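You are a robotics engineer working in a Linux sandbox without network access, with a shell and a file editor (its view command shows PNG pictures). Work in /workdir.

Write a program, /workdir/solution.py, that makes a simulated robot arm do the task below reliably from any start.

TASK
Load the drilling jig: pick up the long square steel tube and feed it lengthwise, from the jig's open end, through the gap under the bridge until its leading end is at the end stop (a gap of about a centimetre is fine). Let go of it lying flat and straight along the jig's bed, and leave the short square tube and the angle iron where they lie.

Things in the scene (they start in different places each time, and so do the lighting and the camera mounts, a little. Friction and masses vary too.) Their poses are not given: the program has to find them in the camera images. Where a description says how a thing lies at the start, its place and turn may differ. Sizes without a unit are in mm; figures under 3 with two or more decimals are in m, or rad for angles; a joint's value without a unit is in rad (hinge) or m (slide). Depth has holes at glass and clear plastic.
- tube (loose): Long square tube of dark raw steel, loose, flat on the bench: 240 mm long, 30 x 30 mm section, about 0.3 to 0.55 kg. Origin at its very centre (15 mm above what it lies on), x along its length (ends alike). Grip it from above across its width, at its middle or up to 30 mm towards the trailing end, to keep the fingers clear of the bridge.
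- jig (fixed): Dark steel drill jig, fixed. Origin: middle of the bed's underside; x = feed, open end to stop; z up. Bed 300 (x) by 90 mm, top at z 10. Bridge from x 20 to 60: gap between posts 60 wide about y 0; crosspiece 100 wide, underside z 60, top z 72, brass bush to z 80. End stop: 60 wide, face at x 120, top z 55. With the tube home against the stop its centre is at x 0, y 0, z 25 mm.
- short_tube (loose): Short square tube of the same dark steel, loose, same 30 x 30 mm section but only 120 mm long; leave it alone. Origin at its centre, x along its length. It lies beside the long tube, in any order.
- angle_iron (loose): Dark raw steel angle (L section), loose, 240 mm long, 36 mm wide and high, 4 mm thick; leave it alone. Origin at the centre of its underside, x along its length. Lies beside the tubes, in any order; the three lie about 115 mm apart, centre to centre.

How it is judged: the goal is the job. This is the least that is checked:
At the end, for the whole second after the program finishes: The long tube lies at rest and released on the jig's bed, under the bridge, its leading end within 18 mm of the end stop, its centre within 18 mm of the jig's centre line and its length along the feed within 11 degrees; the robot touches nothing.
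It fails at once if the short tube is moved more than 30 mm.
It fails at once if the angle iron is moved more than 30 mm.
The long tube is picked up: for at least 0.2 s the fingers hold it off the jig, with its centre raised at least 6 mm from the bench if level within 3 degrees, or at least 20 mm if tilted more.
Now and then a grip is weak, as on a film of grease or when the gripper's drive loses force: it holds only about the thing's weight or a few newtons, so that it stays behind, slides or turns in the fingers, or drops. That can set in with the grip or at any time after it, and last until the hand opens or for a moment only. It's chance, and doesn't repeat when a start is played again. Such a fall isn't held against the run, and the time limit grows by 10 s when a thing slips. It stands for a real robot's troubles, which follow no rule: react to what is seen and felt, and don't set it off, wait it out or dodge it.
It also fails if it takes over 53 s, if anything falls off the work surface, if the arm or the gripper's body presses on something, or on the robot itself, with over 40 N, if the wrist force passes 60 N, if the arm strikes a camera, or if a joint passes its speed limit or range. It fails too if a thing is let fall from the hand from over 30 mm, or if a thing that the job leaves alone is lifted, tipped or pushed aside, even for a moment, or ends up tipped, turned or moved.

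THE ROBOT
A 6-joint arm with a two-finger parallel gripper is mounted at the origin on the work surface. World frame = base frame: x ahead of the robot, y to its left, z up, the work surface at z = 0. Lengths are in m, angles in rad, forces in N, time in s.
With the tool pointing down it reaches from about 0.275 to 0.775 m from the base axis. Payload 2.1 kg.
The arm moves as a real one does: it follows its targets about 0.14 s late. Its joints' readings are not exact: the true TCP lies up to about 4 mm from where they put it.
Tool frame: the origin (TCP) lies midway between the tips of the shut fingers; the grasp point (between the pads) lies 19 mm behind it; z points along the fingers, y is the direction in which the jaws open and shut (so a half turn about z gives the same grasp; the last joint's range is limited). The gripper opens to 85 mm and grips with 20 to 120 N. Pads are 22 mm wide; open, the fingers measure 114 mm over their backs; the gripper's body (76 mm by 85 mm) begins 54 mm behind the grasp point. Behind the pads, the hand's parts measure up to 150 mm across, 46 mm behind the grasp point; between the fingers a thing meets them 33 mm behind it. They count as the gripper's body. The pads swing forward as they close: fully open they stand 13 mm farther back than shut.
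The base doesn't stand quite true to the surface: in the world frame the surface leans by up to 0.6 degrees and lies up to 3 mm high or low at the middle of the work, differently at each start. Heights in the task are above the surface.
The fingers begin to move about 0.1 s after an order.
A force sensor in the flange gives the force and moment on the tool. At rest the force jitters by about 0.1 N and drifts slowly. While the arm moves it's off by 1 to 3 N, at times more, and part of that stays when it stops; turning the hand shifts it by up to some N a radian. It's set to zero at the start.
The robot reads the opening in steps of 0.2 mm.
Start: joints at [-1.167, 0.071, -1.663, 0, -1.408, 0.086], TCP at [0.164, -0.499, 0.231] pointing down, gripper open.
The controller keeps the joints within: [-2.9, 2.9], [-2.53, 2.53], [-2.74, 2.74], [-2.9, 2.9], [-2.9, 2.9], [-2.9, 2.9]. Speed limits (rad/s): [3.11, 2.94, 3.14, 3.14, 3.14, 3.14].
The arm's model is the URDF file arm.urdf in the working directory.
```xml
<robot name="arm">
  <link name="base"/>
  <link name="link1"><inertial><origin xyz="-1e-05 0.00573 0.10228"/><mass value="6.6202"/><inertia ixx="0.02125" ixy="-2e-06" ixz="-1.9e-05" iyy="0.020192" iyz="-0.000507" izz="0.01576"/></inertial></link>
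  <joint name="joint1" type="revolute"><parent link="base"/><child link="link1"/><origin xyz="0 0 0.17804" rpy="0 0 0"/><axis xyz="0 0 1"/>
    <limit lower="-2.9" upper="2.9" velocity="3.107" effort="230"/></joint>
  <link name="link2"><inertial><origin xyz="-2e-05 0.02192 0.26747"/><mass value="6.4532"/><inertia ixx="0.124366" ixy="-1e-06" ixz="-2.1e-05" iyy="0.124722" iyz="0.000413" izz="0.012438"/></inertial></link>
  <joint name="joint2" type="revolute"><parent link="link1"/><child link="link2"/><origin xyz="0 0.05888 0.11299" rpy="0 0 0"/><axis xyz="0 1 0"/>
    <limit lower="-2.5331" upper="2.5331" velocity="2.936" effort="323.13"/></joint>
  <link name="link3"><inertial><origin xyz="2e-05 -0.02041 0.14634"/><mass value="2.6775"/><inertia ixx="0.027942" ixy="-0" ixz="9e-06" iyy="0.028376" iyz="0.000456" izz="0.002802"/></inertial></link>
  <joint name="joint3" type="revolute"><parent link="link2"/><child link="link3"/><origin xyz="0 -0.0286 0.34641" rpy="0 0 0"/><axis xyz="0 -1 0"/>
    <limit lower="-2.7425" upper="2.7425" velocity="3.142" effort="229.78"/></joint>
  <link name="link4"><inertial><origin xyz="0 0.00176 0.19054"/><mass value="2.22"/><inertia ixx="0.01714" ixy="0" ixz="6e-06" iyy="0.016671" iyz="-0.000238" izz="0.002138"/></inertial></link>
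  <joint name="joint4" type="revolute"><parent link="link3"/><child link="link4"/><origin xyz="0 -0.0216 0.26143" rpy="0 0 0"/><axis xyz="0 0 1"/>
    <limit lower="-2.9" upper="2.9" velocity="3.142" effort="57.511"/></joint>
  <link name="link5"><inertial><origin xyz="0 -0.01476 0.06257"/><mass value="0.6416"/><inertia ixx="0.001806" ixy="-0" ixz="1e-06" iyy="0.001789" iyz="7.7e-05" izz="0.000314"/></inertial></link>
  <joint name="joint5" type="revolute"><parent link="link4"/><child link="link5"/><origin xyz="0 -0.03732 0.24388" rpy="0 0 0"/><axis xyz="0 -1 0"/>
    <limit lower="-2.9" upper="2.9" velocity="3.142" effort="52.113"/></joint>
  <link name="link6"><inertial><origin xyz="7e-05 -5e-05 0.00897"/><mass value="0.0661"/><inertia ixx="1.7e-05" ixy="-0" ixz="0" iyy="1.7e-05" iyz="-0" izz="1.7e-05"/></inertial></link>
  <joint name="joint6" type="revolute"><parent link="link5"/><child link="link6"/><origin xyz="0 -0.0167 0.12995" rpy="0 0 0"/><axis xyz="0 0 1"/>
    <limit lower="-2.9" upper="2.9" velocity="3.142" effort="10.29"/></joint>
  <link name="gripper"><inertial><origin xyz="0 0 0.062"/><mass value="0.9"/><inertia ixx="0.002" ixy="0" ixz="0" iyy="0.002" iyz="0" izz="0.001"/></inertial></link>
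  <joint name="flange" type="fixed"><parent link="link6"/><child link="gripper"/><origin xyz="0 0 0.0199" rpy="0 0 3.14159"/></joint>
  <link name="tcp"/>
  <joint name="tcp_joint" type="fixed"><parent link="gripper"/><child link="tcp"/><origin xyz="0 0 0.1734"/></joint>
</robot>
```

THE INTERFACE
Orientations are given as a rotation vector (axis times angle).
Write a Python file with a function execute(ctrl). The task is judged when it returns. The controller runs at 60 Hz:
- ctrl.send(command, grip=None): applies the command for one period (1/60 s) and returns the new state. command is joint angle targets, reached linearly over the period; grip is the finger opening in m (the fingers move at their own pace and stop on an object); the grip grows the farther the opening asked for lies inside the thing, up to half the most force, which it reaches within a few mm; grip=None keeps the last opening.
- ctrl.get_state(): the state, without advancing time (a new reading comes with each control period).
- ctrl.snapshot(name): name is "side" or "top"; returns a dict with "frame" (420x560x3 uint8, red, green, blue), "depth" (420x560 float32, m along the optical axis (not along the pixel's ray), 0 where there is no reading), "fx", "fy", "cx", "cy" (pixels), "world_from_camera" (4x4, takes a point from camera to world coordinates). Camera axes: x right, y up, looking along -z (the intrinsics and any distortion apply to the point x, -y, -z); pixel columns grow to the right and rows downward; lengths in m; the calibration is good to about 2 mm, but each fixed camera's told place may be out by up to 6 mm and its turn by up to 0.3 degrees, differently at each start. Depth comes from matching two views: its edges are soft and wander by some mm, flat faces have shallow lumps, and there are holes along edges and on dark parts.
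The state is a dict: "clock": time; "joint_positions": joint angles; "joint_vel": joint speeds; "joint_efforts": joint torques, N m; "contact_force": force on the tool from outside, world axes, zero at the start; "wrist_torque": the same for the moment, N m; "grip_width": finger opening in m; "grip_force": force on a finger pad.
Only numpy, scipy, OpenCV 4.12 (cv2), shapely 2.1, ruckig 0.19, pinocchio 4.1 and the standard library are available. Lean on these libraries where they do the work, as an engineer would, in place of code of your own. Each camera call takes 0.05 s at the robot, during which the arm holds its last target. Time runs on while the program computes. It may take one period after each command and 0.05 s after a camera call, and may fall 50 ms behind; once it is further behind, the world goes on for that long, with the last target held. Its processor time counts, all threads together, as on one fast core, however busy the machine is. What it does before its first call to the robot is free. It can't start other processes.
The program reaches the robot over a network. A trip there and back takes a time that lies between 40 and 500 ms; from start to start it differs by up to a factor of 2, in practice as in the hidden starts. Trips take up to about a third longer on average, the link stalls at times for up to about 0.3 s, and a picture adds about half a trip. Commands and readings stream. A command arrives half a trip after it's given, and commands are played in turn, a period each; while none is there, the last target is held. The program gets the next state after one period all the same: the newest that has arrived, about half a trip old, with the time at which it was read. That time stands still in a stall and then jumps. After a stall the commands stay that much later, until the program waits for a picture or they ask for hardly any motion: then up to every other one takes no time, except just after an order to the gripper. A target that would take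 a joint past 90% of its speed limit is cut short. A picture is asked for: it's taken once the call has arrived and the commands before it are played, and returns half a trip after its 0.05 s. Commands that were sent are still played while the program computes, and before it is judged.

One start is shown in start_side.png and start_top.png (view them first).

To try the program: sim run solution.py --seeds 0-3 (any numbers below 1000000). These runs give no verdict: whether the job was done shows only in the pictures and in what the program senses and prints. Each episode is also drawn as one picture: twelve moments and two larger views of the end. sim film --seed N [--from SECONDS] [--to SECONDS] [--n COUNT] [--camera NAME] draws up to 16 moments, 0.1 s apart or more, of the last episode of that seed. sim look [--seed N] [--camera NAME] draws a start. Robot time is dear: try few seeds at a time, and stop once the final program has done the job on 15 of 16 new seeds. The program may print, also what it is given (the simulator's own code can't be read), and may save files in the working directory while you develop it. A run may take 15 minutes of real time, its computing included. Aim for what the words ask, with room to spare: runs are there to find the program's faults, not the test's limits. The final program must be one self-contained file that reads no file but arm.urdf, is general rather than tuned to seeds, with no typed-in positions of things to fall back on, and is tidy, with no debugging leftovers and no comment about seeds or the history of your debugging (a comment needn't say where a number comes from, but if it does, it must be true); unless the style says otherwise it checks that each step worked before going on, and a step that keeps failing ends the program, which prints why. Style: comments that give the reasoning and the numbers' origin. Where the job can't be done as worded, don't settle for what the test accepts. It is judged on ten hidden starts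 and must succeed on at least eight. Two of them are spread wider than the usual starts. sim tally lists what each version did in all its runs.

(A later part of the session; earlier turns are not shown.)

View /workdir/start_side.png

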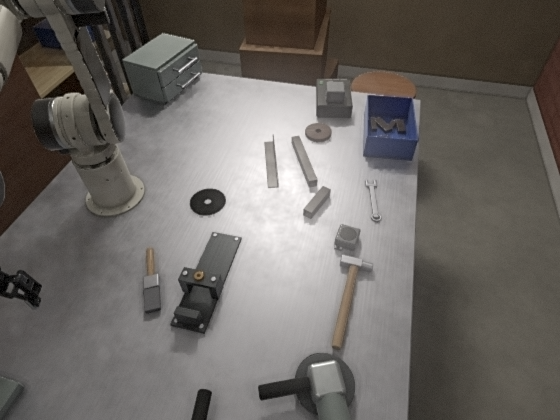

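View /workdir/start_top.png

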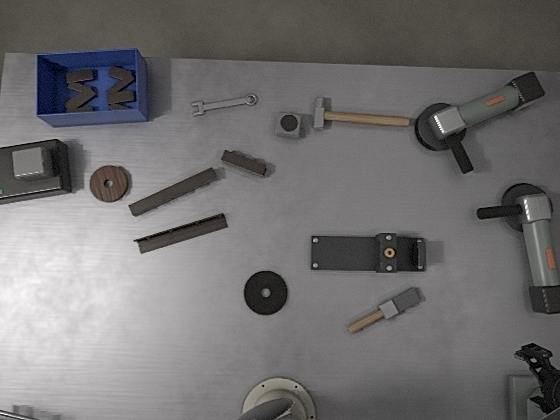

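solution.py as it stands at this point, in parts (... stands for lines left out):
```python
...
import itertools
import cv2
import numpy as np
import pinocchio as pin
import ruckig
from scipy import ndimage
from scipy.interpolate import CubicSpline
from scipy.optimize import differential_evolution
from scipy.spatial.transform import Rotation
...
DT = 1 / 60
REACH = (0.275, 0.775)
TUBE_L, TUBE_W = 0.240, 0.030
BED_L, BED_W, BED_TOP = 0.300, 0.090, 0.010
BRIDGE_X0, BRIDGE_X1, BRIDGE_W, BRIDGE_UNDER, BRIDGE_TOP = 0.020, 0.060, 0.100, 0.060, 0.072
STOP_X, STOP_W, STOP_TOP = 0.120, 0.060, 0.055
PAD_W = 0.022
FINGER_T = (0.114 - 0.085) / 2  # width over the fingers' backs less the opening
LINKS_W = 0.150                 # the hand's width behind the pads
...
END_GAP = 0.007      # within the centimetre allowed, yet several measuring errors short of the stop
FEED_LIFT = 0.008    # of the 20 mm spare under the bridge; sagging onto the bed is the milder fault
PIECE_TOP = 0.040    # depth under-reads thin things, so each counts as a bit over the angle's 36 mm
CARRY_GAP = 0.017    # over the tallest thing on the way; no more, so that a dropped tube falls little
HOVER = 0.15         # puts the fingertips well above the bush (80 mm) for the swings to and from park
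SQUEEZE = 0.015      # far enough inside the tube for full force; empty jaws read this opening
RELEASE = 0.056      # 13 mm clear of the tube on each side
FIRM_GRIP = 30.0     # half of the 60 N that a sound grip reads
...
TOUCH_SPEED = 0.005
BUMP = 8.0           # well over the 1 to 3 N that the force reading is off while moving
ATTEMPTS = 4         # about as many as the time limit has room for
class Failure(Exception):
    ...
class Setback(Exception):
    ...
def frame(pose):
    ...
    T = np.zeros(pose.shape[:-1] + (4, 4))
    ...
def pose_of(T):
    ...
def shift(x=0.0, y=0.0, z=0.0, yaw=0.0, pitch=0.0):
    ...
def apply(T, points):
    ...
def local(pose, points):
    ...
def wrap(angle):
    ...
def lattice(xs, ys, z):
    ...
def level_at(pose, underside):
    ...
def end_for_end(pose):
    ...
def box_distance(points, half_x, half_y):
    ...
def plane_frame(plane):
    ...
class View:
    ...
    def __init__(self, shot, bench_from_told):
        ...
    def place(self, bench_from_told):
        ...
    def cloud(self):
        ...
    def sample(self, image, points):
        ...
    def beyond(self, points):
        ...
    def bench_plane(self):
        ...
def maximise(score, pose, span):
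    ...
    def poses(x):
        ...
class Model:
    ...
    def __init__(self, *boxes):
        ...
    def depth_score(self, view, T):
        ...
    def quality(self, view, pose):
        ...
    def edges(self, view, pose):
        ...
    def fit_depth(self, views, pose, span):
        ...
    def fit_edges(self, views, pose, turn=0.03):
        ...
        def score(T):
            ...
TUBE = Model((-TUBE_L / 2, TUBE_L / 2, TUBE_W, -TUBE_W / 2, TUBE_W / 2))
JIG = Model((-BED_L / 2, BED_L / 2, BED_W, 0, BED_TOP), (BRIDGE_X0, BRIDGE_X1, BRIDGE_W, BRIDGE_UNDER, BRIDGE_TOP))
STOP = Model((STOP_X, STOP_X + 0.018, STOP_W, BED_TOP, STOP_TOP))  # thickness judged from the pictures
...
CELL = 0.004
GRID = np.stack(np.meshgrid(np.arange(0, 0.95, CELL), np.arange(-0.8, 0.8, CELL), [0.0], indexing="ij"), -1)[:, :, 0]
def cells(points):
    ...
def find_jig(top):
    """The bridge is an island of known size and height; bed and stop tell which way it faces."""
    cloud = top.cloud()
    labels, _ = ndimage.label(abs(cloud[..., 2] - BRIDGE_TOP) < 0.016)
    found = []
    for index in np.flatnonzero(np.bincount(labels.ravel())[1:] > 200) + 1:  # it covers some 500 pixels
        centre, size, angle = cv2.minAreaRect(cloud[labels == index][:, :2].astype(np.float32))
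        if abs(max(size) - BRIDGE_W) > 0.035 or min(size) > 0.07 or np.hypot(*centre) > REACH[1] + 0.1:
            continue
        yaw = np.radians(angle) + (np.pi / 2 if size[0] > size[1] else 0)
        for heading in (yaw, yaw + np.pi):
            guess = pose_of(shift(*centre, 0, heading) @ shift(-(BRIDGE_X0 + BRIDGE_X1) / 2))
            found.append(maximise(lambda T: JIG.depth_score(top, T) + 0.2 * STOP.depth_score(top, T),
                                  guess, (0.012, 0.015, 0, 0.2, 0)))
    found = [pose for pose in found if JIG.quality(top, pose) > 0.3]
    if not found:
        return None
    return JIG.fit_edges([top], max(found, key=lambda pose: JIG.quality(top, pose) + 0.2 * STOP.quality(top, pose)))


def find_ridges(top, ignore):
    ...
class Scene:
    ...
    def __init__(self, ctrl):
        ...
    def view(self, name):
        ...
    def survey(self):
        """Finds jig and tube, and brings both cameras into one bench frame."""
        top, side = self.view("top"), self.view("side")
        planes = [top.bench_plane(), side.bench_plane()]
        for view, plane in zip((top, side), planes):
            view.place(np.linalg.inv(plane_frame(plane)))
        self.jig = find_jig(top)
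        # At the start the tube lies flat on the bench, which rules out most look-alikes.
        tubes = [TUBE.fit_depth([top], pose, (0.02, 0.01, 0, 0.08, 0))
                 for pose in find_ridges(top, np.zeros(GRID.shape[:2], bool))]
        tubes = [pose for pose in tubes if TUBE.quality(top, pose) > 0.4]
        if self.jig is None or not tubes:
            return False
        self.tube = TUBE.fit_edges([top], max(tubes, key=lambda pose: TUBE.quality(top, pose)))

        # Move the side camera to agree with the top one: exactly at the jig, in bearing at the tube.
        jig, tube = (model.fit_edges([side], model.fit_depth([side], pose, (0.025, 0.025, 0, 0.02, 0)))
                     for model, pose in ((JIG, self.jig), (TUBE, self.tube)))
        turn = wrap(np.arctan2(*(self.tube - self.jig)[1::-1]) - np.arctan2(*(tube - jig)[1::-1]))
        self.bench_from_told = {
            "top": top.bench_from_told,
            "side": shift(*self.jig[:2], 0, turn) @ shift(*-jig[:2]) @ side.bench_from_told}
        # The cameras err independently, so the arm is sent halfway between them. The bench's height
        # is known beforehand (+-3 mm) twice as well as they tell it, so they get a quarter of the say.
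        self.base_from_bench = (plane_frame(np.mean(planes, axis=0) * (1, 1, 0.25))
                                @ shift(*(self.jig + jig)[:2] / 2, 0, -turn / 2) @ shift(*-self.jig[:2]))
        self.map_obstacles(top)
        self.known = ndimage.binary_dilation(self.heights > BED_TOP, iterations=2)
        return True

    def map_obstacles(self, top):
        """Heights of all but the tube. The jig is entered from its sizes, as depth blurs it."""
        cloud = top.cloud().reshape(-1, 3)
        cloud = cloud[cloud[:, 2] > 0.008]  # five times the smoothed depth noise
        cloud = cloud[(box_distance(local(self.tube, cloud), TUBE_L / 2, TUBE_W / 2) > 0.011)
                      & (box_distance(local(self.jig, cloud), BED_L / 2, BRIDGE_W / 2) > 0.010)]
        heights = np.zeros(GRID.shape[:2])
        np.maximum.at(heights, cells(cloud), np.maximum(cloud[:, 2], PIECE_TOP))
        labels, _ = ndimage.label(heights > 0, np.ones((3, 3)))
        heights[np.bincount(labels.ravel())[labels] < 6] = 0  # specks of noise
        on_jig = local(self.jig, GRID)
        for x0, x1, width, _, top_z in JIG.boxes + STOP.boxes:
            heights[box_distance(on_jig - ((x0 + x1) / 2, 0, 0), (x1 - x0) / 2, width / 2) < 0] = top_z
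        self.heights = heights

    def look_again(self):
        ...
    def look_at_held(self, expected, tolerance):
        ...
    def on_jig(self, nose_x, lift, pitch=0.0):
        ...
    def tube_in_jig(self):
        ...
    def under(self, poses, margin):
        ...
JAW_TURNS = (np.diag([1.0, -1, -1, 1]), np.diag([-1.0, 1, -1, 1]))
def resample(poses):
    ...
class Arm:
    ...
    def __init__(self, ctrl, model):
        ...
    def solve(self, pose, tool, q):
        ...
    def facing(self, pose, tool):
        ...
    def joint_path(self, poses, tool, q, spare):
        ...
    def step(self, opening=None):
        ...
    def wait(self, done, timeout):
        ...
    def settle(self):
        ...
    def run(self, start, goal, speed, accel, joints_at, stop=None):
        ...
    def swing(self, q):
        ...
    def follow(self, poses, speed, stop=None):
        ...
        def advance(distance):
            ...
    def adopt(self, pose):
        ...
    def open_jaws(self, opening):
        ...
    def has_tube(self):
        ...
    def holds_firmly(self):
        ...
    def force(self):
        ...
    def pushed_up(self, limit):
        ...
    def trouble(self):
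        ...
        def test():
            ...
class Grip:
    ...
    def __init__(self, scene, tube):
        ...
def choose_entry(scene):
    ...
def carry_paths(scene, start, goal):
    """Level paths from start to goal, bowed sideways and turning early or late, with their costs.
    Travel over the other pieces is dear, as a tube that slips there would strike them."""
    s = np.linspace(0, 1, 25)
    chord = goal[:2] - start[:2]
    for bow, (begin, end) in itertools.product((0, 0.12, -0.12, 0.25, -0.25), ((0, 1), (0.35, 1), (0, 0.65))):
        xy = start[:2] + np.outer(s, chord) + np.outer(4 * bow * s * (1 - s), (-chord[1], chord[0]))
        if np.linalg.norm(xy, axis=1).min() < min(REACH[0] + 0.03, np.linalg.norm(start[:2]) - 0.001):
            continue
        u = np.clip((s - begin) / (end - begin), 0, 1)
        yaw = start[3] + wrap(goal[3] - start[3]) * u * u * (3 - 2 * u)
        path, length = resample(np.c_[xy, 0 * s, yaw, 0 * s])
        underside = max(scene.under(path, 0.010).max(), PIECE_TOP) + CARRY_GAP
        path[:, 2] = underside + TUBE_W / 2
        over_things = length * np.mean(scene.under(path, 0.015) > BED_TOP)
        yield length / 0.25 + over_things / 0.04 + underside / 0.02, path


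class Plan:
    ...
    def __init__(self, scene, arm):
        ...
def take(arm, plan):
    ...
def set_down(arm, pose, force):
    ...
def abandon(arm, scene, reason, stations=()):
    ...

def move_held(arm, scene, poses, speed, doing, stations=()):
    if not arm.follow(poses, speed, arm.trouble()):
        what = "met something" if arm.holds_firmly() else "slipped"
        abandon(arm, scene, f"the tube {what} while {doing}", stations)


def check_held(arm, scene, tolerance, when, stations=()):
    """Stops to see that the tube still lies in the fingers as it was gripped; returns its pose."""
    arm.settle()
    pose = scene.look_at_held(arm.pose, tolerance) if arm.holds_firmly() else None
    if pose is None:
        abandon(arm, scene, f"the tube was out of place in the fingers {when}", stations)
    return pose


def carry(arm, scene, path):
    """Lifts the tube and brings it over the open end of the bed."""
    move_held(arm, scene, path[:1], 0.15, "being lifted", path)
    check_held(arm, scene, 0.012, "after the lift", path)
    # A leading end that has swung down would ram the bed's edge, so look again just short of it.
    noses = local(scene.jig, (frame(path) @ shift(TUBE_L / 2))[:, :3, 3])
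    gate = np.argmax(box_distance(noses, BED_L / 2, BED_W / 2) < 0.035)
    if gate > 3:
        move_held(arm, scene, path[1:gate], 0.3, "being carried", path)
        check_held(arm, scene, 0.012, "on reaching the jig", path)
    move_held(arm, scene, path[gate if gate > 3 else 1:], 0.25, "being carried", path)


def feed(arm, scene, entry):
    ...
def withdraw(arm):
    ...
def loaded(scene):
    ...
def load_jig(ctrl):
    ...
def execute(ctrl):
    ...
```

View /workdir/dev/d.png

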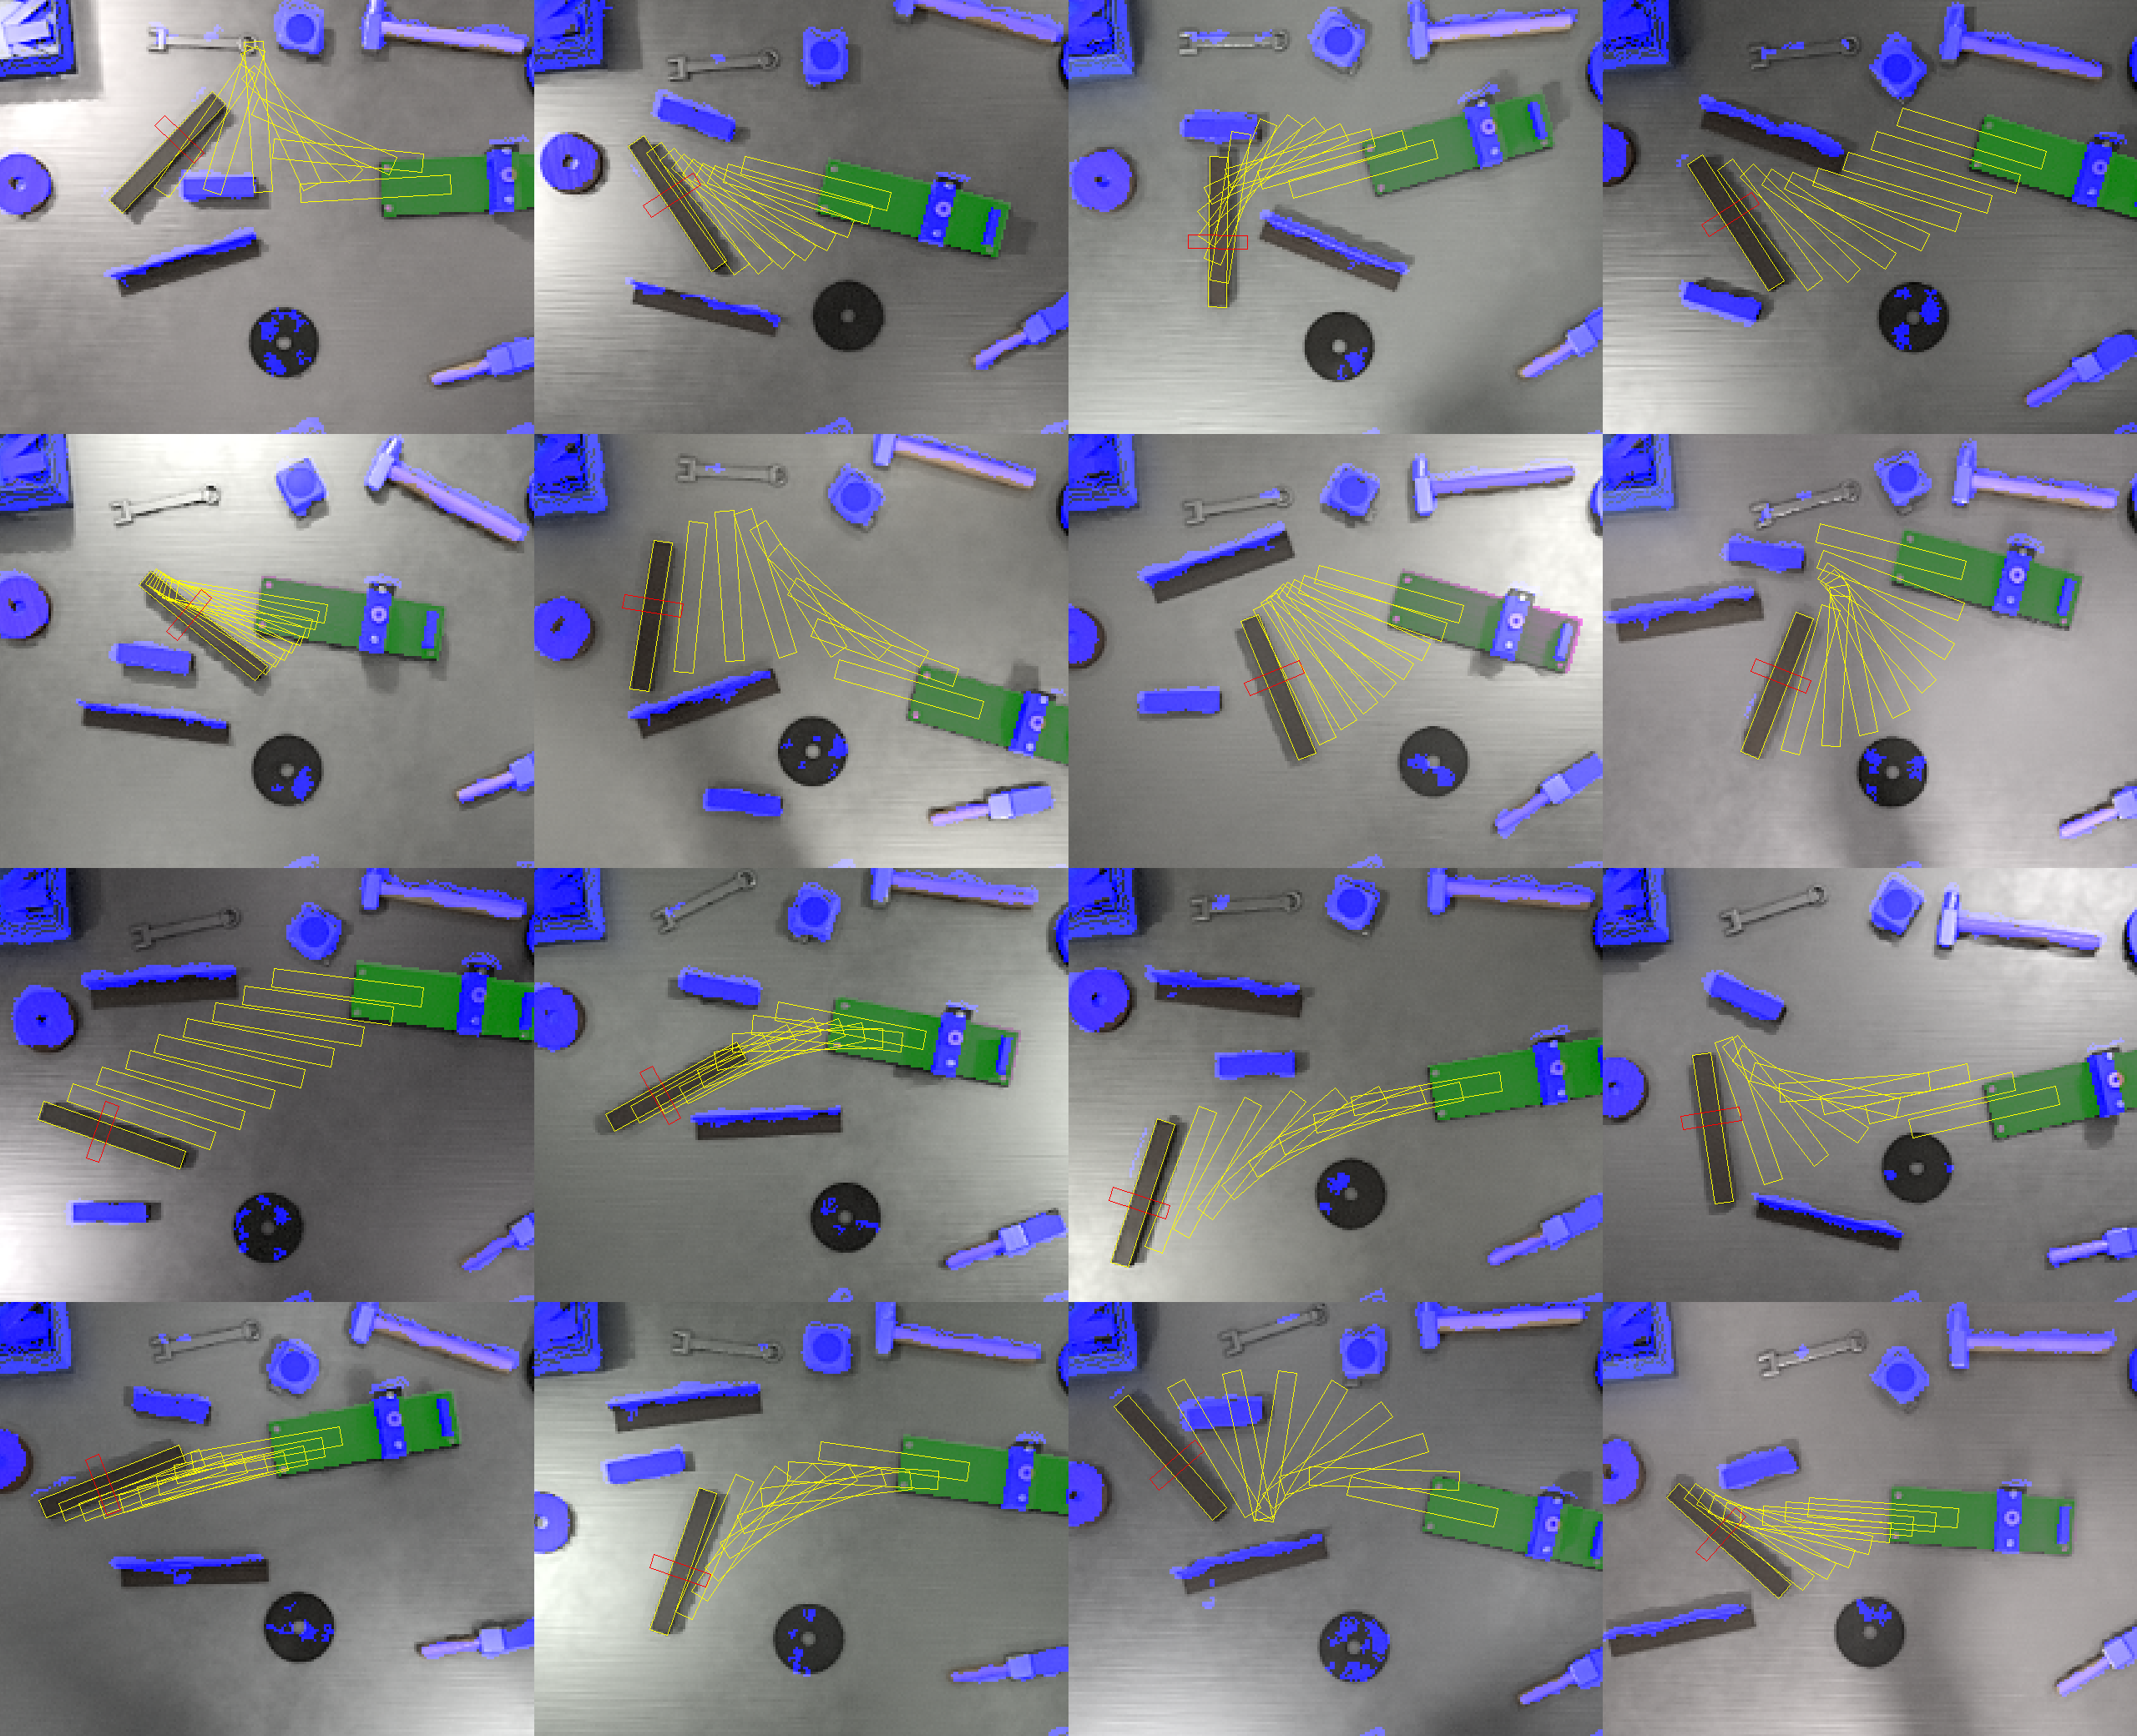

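```bash
cd /workdir; python3 - <<'E'
s=open('solution.py').read()
s=s.replace('''        cloud = top.cloud().reshape(-1, 3)
        cloud = cloud[cloud[:, 2] > 0.008]  # five times the smoothed depth noise
''','''        cloud = top.cloud()
        # 8 mm is five times the smoothed depth noise. A soft edge truly lies about half way up its
        # slope, so the foot of the slope is left out.
        cloud = cloud[cloud[..., 2] > np.maximum(0.008, 0.45 * ndimage.maximum_filter(cloud[..., 2], 9))]
''')
s=s.replace('''        over_things = length * np.mean(scene.under(path, 0.015) > BED_TOP)
''','''        # The wider margin stands for the angle's flat leg, which is too thin to show in depth.
        over_things = length * np.mean([scene.under(path, margin) > BED_TOP for margin in (0.010, 0.032)])
''')
s=s.replace("JIG.quality(top, pose) > 0.3]","JIG.quality(top, pose) > 0.25]  # the jig scores about 0.5")
s=s.replace("TUBE.quality(top, pose) > 0.4]","TUBE.quality(top, pose) > 0.45]  # the tube scores over 0.8")
open('solution.py','w').write(s)
E
OMP_NUM_THREADS=1 python3 dev/off.py | sed 's/np.float..//g' | cut -c1-140
cat > dev/trace.py <<'E'


def _wrapfn(name):
    f=globals()[name]
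    def g(*a,**k):
        _L.marks.append((len(_L.states),([x for x in a if isinstance(x,str)] or [name])[:1])); _L.marks[-1][1][0]=_L.marks[-1][1][0].replace('being ','')
        return f(*a,**k)
    globals()[name]=g
for _n in('take','set_down','abandon','move_held','check_held','withdraw'): _wrapfn(_n)
_lh=Scene.look_at_held
def _lh2(s,e,t):
    n=len(_L.shots);p=_lh(s,e,t);g=[]
    for k in(0,1):
        v=View(_L.shots[n+k][2],s.bench_from_told[_L.shots[n+k][0]]) if t<.01 and 0 else None
    _L.extra.append((n,e.copy(),p,s.bench_from_told,s.jig))
    _pr('   held',None if p is None else np.round(local(e,p[None,:3])[0,:2]*1e3,1));return p
Scene.look_at_held=_lh2
E
sed -i 's/s.marks=\[\]/s.marks=[]; s.extra=[]/; s/_pk.dump((_L.states,_L.shots,_L.marks),open(f,.wb.)); _pr(f)/_pk.dump((_L.states,_L.shots,_L.marks),open(f,"wb")); _pk.dump(_L.extra,open(f.replace("log_","ext_"),"wb")); _pr(f)/' dev/log.py
cat solution.py dev/log.py dev/trace.py > dev/t.py; sim run dev/t.py --seeds 0,1,3,7,11,12
```

```text
0_350150 q [(0.3), (0.44), (0.9)] 0.45 0.24 room 16.4 open 66 [-0.028  0.    -0.004] (-0.04, 0.0) z 0.072 over 7 t 0.65 0.14
1_346873 q [(0.3), (0.49), (0.82)] 0.52 0.21 room 18.0 open 66 [-0.016  0.    -0.004] (-0.04, 0.0) z 0.072 over 0 t 0.62 0.14
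2_347414 q [(0.29), (0.62), (0.89)] 0.48 0.23 room 18.0 open 66 [-0.016  0.    -0.004] (-0.04, 0.0) z 0.072 over 5 t 0.65 0.15
3_355255 q [(0.3), (0.54), (0.89)] 0.46 0.22 room 18.0 open 66 [-0.016  0.    -0.004] (-0.04, 0.0) z 0.072 over 1 t 0.68 0.14
x_328840 q [(0.47), (0.63), (0.87)] 0.52 0.23 room 15.6 open 66 [-0.028  0.    -0.004] (-0.04, 0.0) z 0.072 over 0 t 0.65 0.14
x_339850 q [(0.25), (0.3), (0.89)] 0.47 0.27 room 18.0 open 66 [-0.016  0.    -0.004] (-0.04, 0.0) z 0.072 over 0 t 0.62 0.14
x_342829 q [(0.26), (0.31), (0.85)] 0.52 0.28 room 18.0 open 66 [-0.016  0.    -0.004] (-0.04, 0.0) z 0.072 over 0 t 0.66 0.14
x_345633 q [(0.2), (0.28), (0.82)] 0.48 0.26 room 18.0 open 66 [-0.016  0.    -0.004] (-0.04, 0.0) z 0.072 over 0 t 0.67 0.14
x_347718 q [(0.27), (0.34), (0.89)] 0.45 0.26 room 18.0 open 66 [-0.016  0.    -0.004] (-0.04, 0.0) z 0.072 over 0 t 0.65 0.13
x_349356 q [(0.53), (0.62), (0.9)] 0.44 0.24 room 17.1 open 66 [-0.028  0.    -0.004] (0.0, 0.0) z 0.072 over 0 t 0.65 0.15
x_355950 q [(0.24), (0.29), (0.9)] 0.48 0.26 room 18.0 open 66 [-0.016  0.    -0.004] (-0.04, 0.0) z 0.072 over 0 t 0.65 0.21
x_363221 q [(0.5), (0.52), (0.93)] 0.53 0.31 room 18.0 open 66 [-0.016  0.    -0.004] (-0.04, 0.0) z 0.072 over 0 t 0.66 0.15
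x_373629 q [(0.32), (0.51), (0.88)] 0.48 0.23 room 18.0 open 66 [-0.016  0.    -0.004] (-0.04, 0.0) z 0.072 over 0 t 0.68 0.15
x_378796 q [(0.33), (0.5), (0.89)] 0.53 0.3 room 18.0 open 66 [-0.016  0.    -0.004] (-0.04, 0.0) z 0.072 over 0 t 0.70 0.15
x_382528 q [(0.2), (0.33), (0.85)] 0.47 0.26 room 17.8 open 66 [-0.016  0.    -0.004] (-0.04, 0.0) z 0.072 over 7 t 0.69 0.16
x_383119 q [(0.22), (0.63), (0.89)] 0.49 0.24 room 18.0 open 66 [-0.016  0.    -0.004] (-0.04, 0.0) z 0.072 over 0 t 0.70 0.17
seed 0: ran (62.26 s, 2.2 s of it while the program computed)
  peaks (forces smoothed over 0.04 s; joint_speed as a share of its limit): {'wrist_N': 11.1, 'joint_speed': 0.58}
  printed:
    [10.9] attempt 1: the tube met something while being lifted
    [14.3] tube: 510.8 mm from the stop, -237.6 mm off the centre line, -40.4 degrees askew, underside at 0.0 mm
    [23.7] attempt 2: the tube met something while being lifted
    [27.3] tube: 510.8 mm from the stop, -237.9 mm off the centre line, -40.7 degrees askew, underside at 0.0 mm
    [37.6] attempt 3: the tube met something while being lifted
    [41.2] tube: 510.6 mm from the stop, -237.7 mm off the centre line, -40.8 degrees askew, underside at 0.0 mm
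       held [-0.2  0.1]
       held [0.8 0.6]
       held [2.5 0.6]
    [60.8] tube: 8.8 mm from the stop, -1.2 mm off the centre line, 0.0 degrees askew, underside at 10.0 mm
    [60.8] done: the tube lies on the bed, under the bridge, at the stop
    dev/log_355255.pkl
seed 1: stopped at 53.00 s: out of time (53.0 s, 1.86 s of it while the program computed)
  peaks (forces smoothed over 0.04 s; joint_speed as a share of its limit): {'wrist_N': 12.19, 'joint_speed': 0.58}
  printed:
    [11.5] attempt 1: the tube met something while being lifted
    [15.0] tube: 498.3 mm from the stop, -32.3 mm off the centre line, 73.6 degrees askew, underside at 0.0 mm
    [25.4] attempt 2: the tube met something while being lifted
    [28.9] tube: 500.1 mm from the stop, -31.3 mm off the centre line, 73.2 degrees askew, underside at 0.0 mm
    [39.2] attempt 3: the tube met something while being lifted
    [42.7] tube: 502.2 mm from the stop, -30.5 mm off the centre line, 73.0 degrees askew, underside at 0.0 mm
    dev/log_347414.pkl
seed 3: stopped at 53.00 s: out of time (53.0 s, 1.98 s of it while the program computed)
  peaks (forces smoothed over 0.04 s; joint_speed as a share of its limit): {'wrist_N': 11.59, 'joint_speed': 0.58}
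  printed:
    [11.2] attempt 1: the tube met something while being lifted
    [14.7] tube: 519.9 mm from the stop, 75.9 mm off the centre line, 42.8 degrees askew, underside at 0.0 mm
    [24.9] attempt 2: the tube met something while being lifted
    [28.2] tube: 517.9 mm from the stop, 74.8 mm off the centre line, 42.3 degrees askew, underside at 0.0 mm
    [38.4] attempt 3: the tube met something while being lifted
    [41.9] tube: 516.4 mm from the stop, 73.5 mm off the centre line, 42.2 degrees askew, underside at 0.0 mm
    [52.0] attempt 4: the tube met something while being lifted
    dev/log_350150.pkl
seed 7: ran (47.22 s, 2.88 s of it while the program computed)
  peaks (forces smoothed over 0.04 s; joint_speed as a share of its limit): {'wrist_N': 12.51, 'joint_speed': 0.59}
  printed:
    [11.6] attempt 1: the tube met something while being lifted
    [15.0] tube: 780.4 mm from the stop, -716.6 mm off the centre line, 10.4 degrees askew, underside at 10.0 mm
    [20.1] attempt 2: the fingers got no firm hold of the tube
    [24.1] tube: 246.7 mm from the stop, -50.9 mm off the centre line, -30.0 degrees askew, underside at 0.0 mm
    [34.2] attempt 3: the tube met something while being lifted
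    [37.5] tube: 247.1 mm from the stop, -51.9 mm off the centre line, -29.8 degrees askew, underside at 0.0 mm
    [42.3] attempt 4: the tube met something while being lifted
    [45.8] tube: 247.2 mm from the stop, -54.0 mm off the centre line, -29.9 degrees askew, underside at 0.0 mm
    [45.8] giving up: the tube is not home after 4 attempts
    dev/log_328840.pkl
seed 11: ran (61.73 s, 2.56 s of it while the program computed)
  peaks (forces smoothed over 0.04 s; joint_speed as a share of its limit): {'wrist_N': 9.97, 'joint_speed': 0.58}
  printed:
    [12.4] attempt 1: the tube met something while being lifted
    [16.3] tube: 685.5 mm from the stop, 1.4 mm off the centre line, -82.0 degrees askew, underside at 0.0 mm
    [26.8] attempt 2: the tube met something while being lifted
    [30.5] tube: 678.7 mm from the stop, 2.7 mm off the centre line, -81.5 degrees askew, underside at 0.0 mm
    [41.8] attempt 3: the tube met something while being lifted
    [45.5] tube: 671.7 mm from the stop, 3.6 mm off the centre line, -80.8 degrees askew, underside at 0.0 mm
    [56.7] attempt 4: the tube met something while being lifted
    [60.2] tube: 666.2 mm from the stop, 4.7 mm off the centre line, -80.8 degrees askew, underside at 0.0 mm
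    [60.2] giving up: the tube is not home after 4 attempts
    dev/log_339850.pkl
seed 12: ran (57.73 s, 2.13 s of it while the program computed)
  peaks (forces smoothed over 0.04 s; joint_speed as a share of its limit): {'wrist_N': 11.32, 'joint_speed': 0.58}
  printed:
    [11.8] attempt 1: the tube met something while being lifted
    [15.4] tube: 402.7 mm from the stop, -151.0 mm off the centre line, 40.6 degrees askew, underside at 0.0 mm
    [23.6] attempt 2: the tube slipped while being lifted
    [27.2] tube: 400.5 mm from the stop, -153.1 mm off the centre line, 40.6 degrees askew, underside at 0.0 mm
    [38.2] attempt 3: the tube met something while being lifted
    [42.0] tube: 399.4 mm from the stop, -154.8 mm off the centre line, 41.1 degrees askew, underside at 0.0 mm
    [52.6] attempt 4: the tube met something while being lifted
    [56.2] tube: 398.1 mm from the stop, -157.5 mm off the centre line, 41.0 degrees askew, underside at 0.0 mm
    [56.2] giving up: the tube is not home after 4 attempts
    dev/log_349356.pkl
seed 0 drawn, picture: /workdir/pics/film_26_0.png
seed 1 drawn, picture: /workdir/pics/film_26_1.png
seed 3 drawn, picture: /workdir/pics/film_26_3.png
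seed 7 drawn, picture: /workdir/pics/film_26_7.png
seed 11 drawn, picture: /workdir/pics/film_26_11.png
seed 12 drawn, picture: /workdir/pics/film_26_12.png
6 run
```

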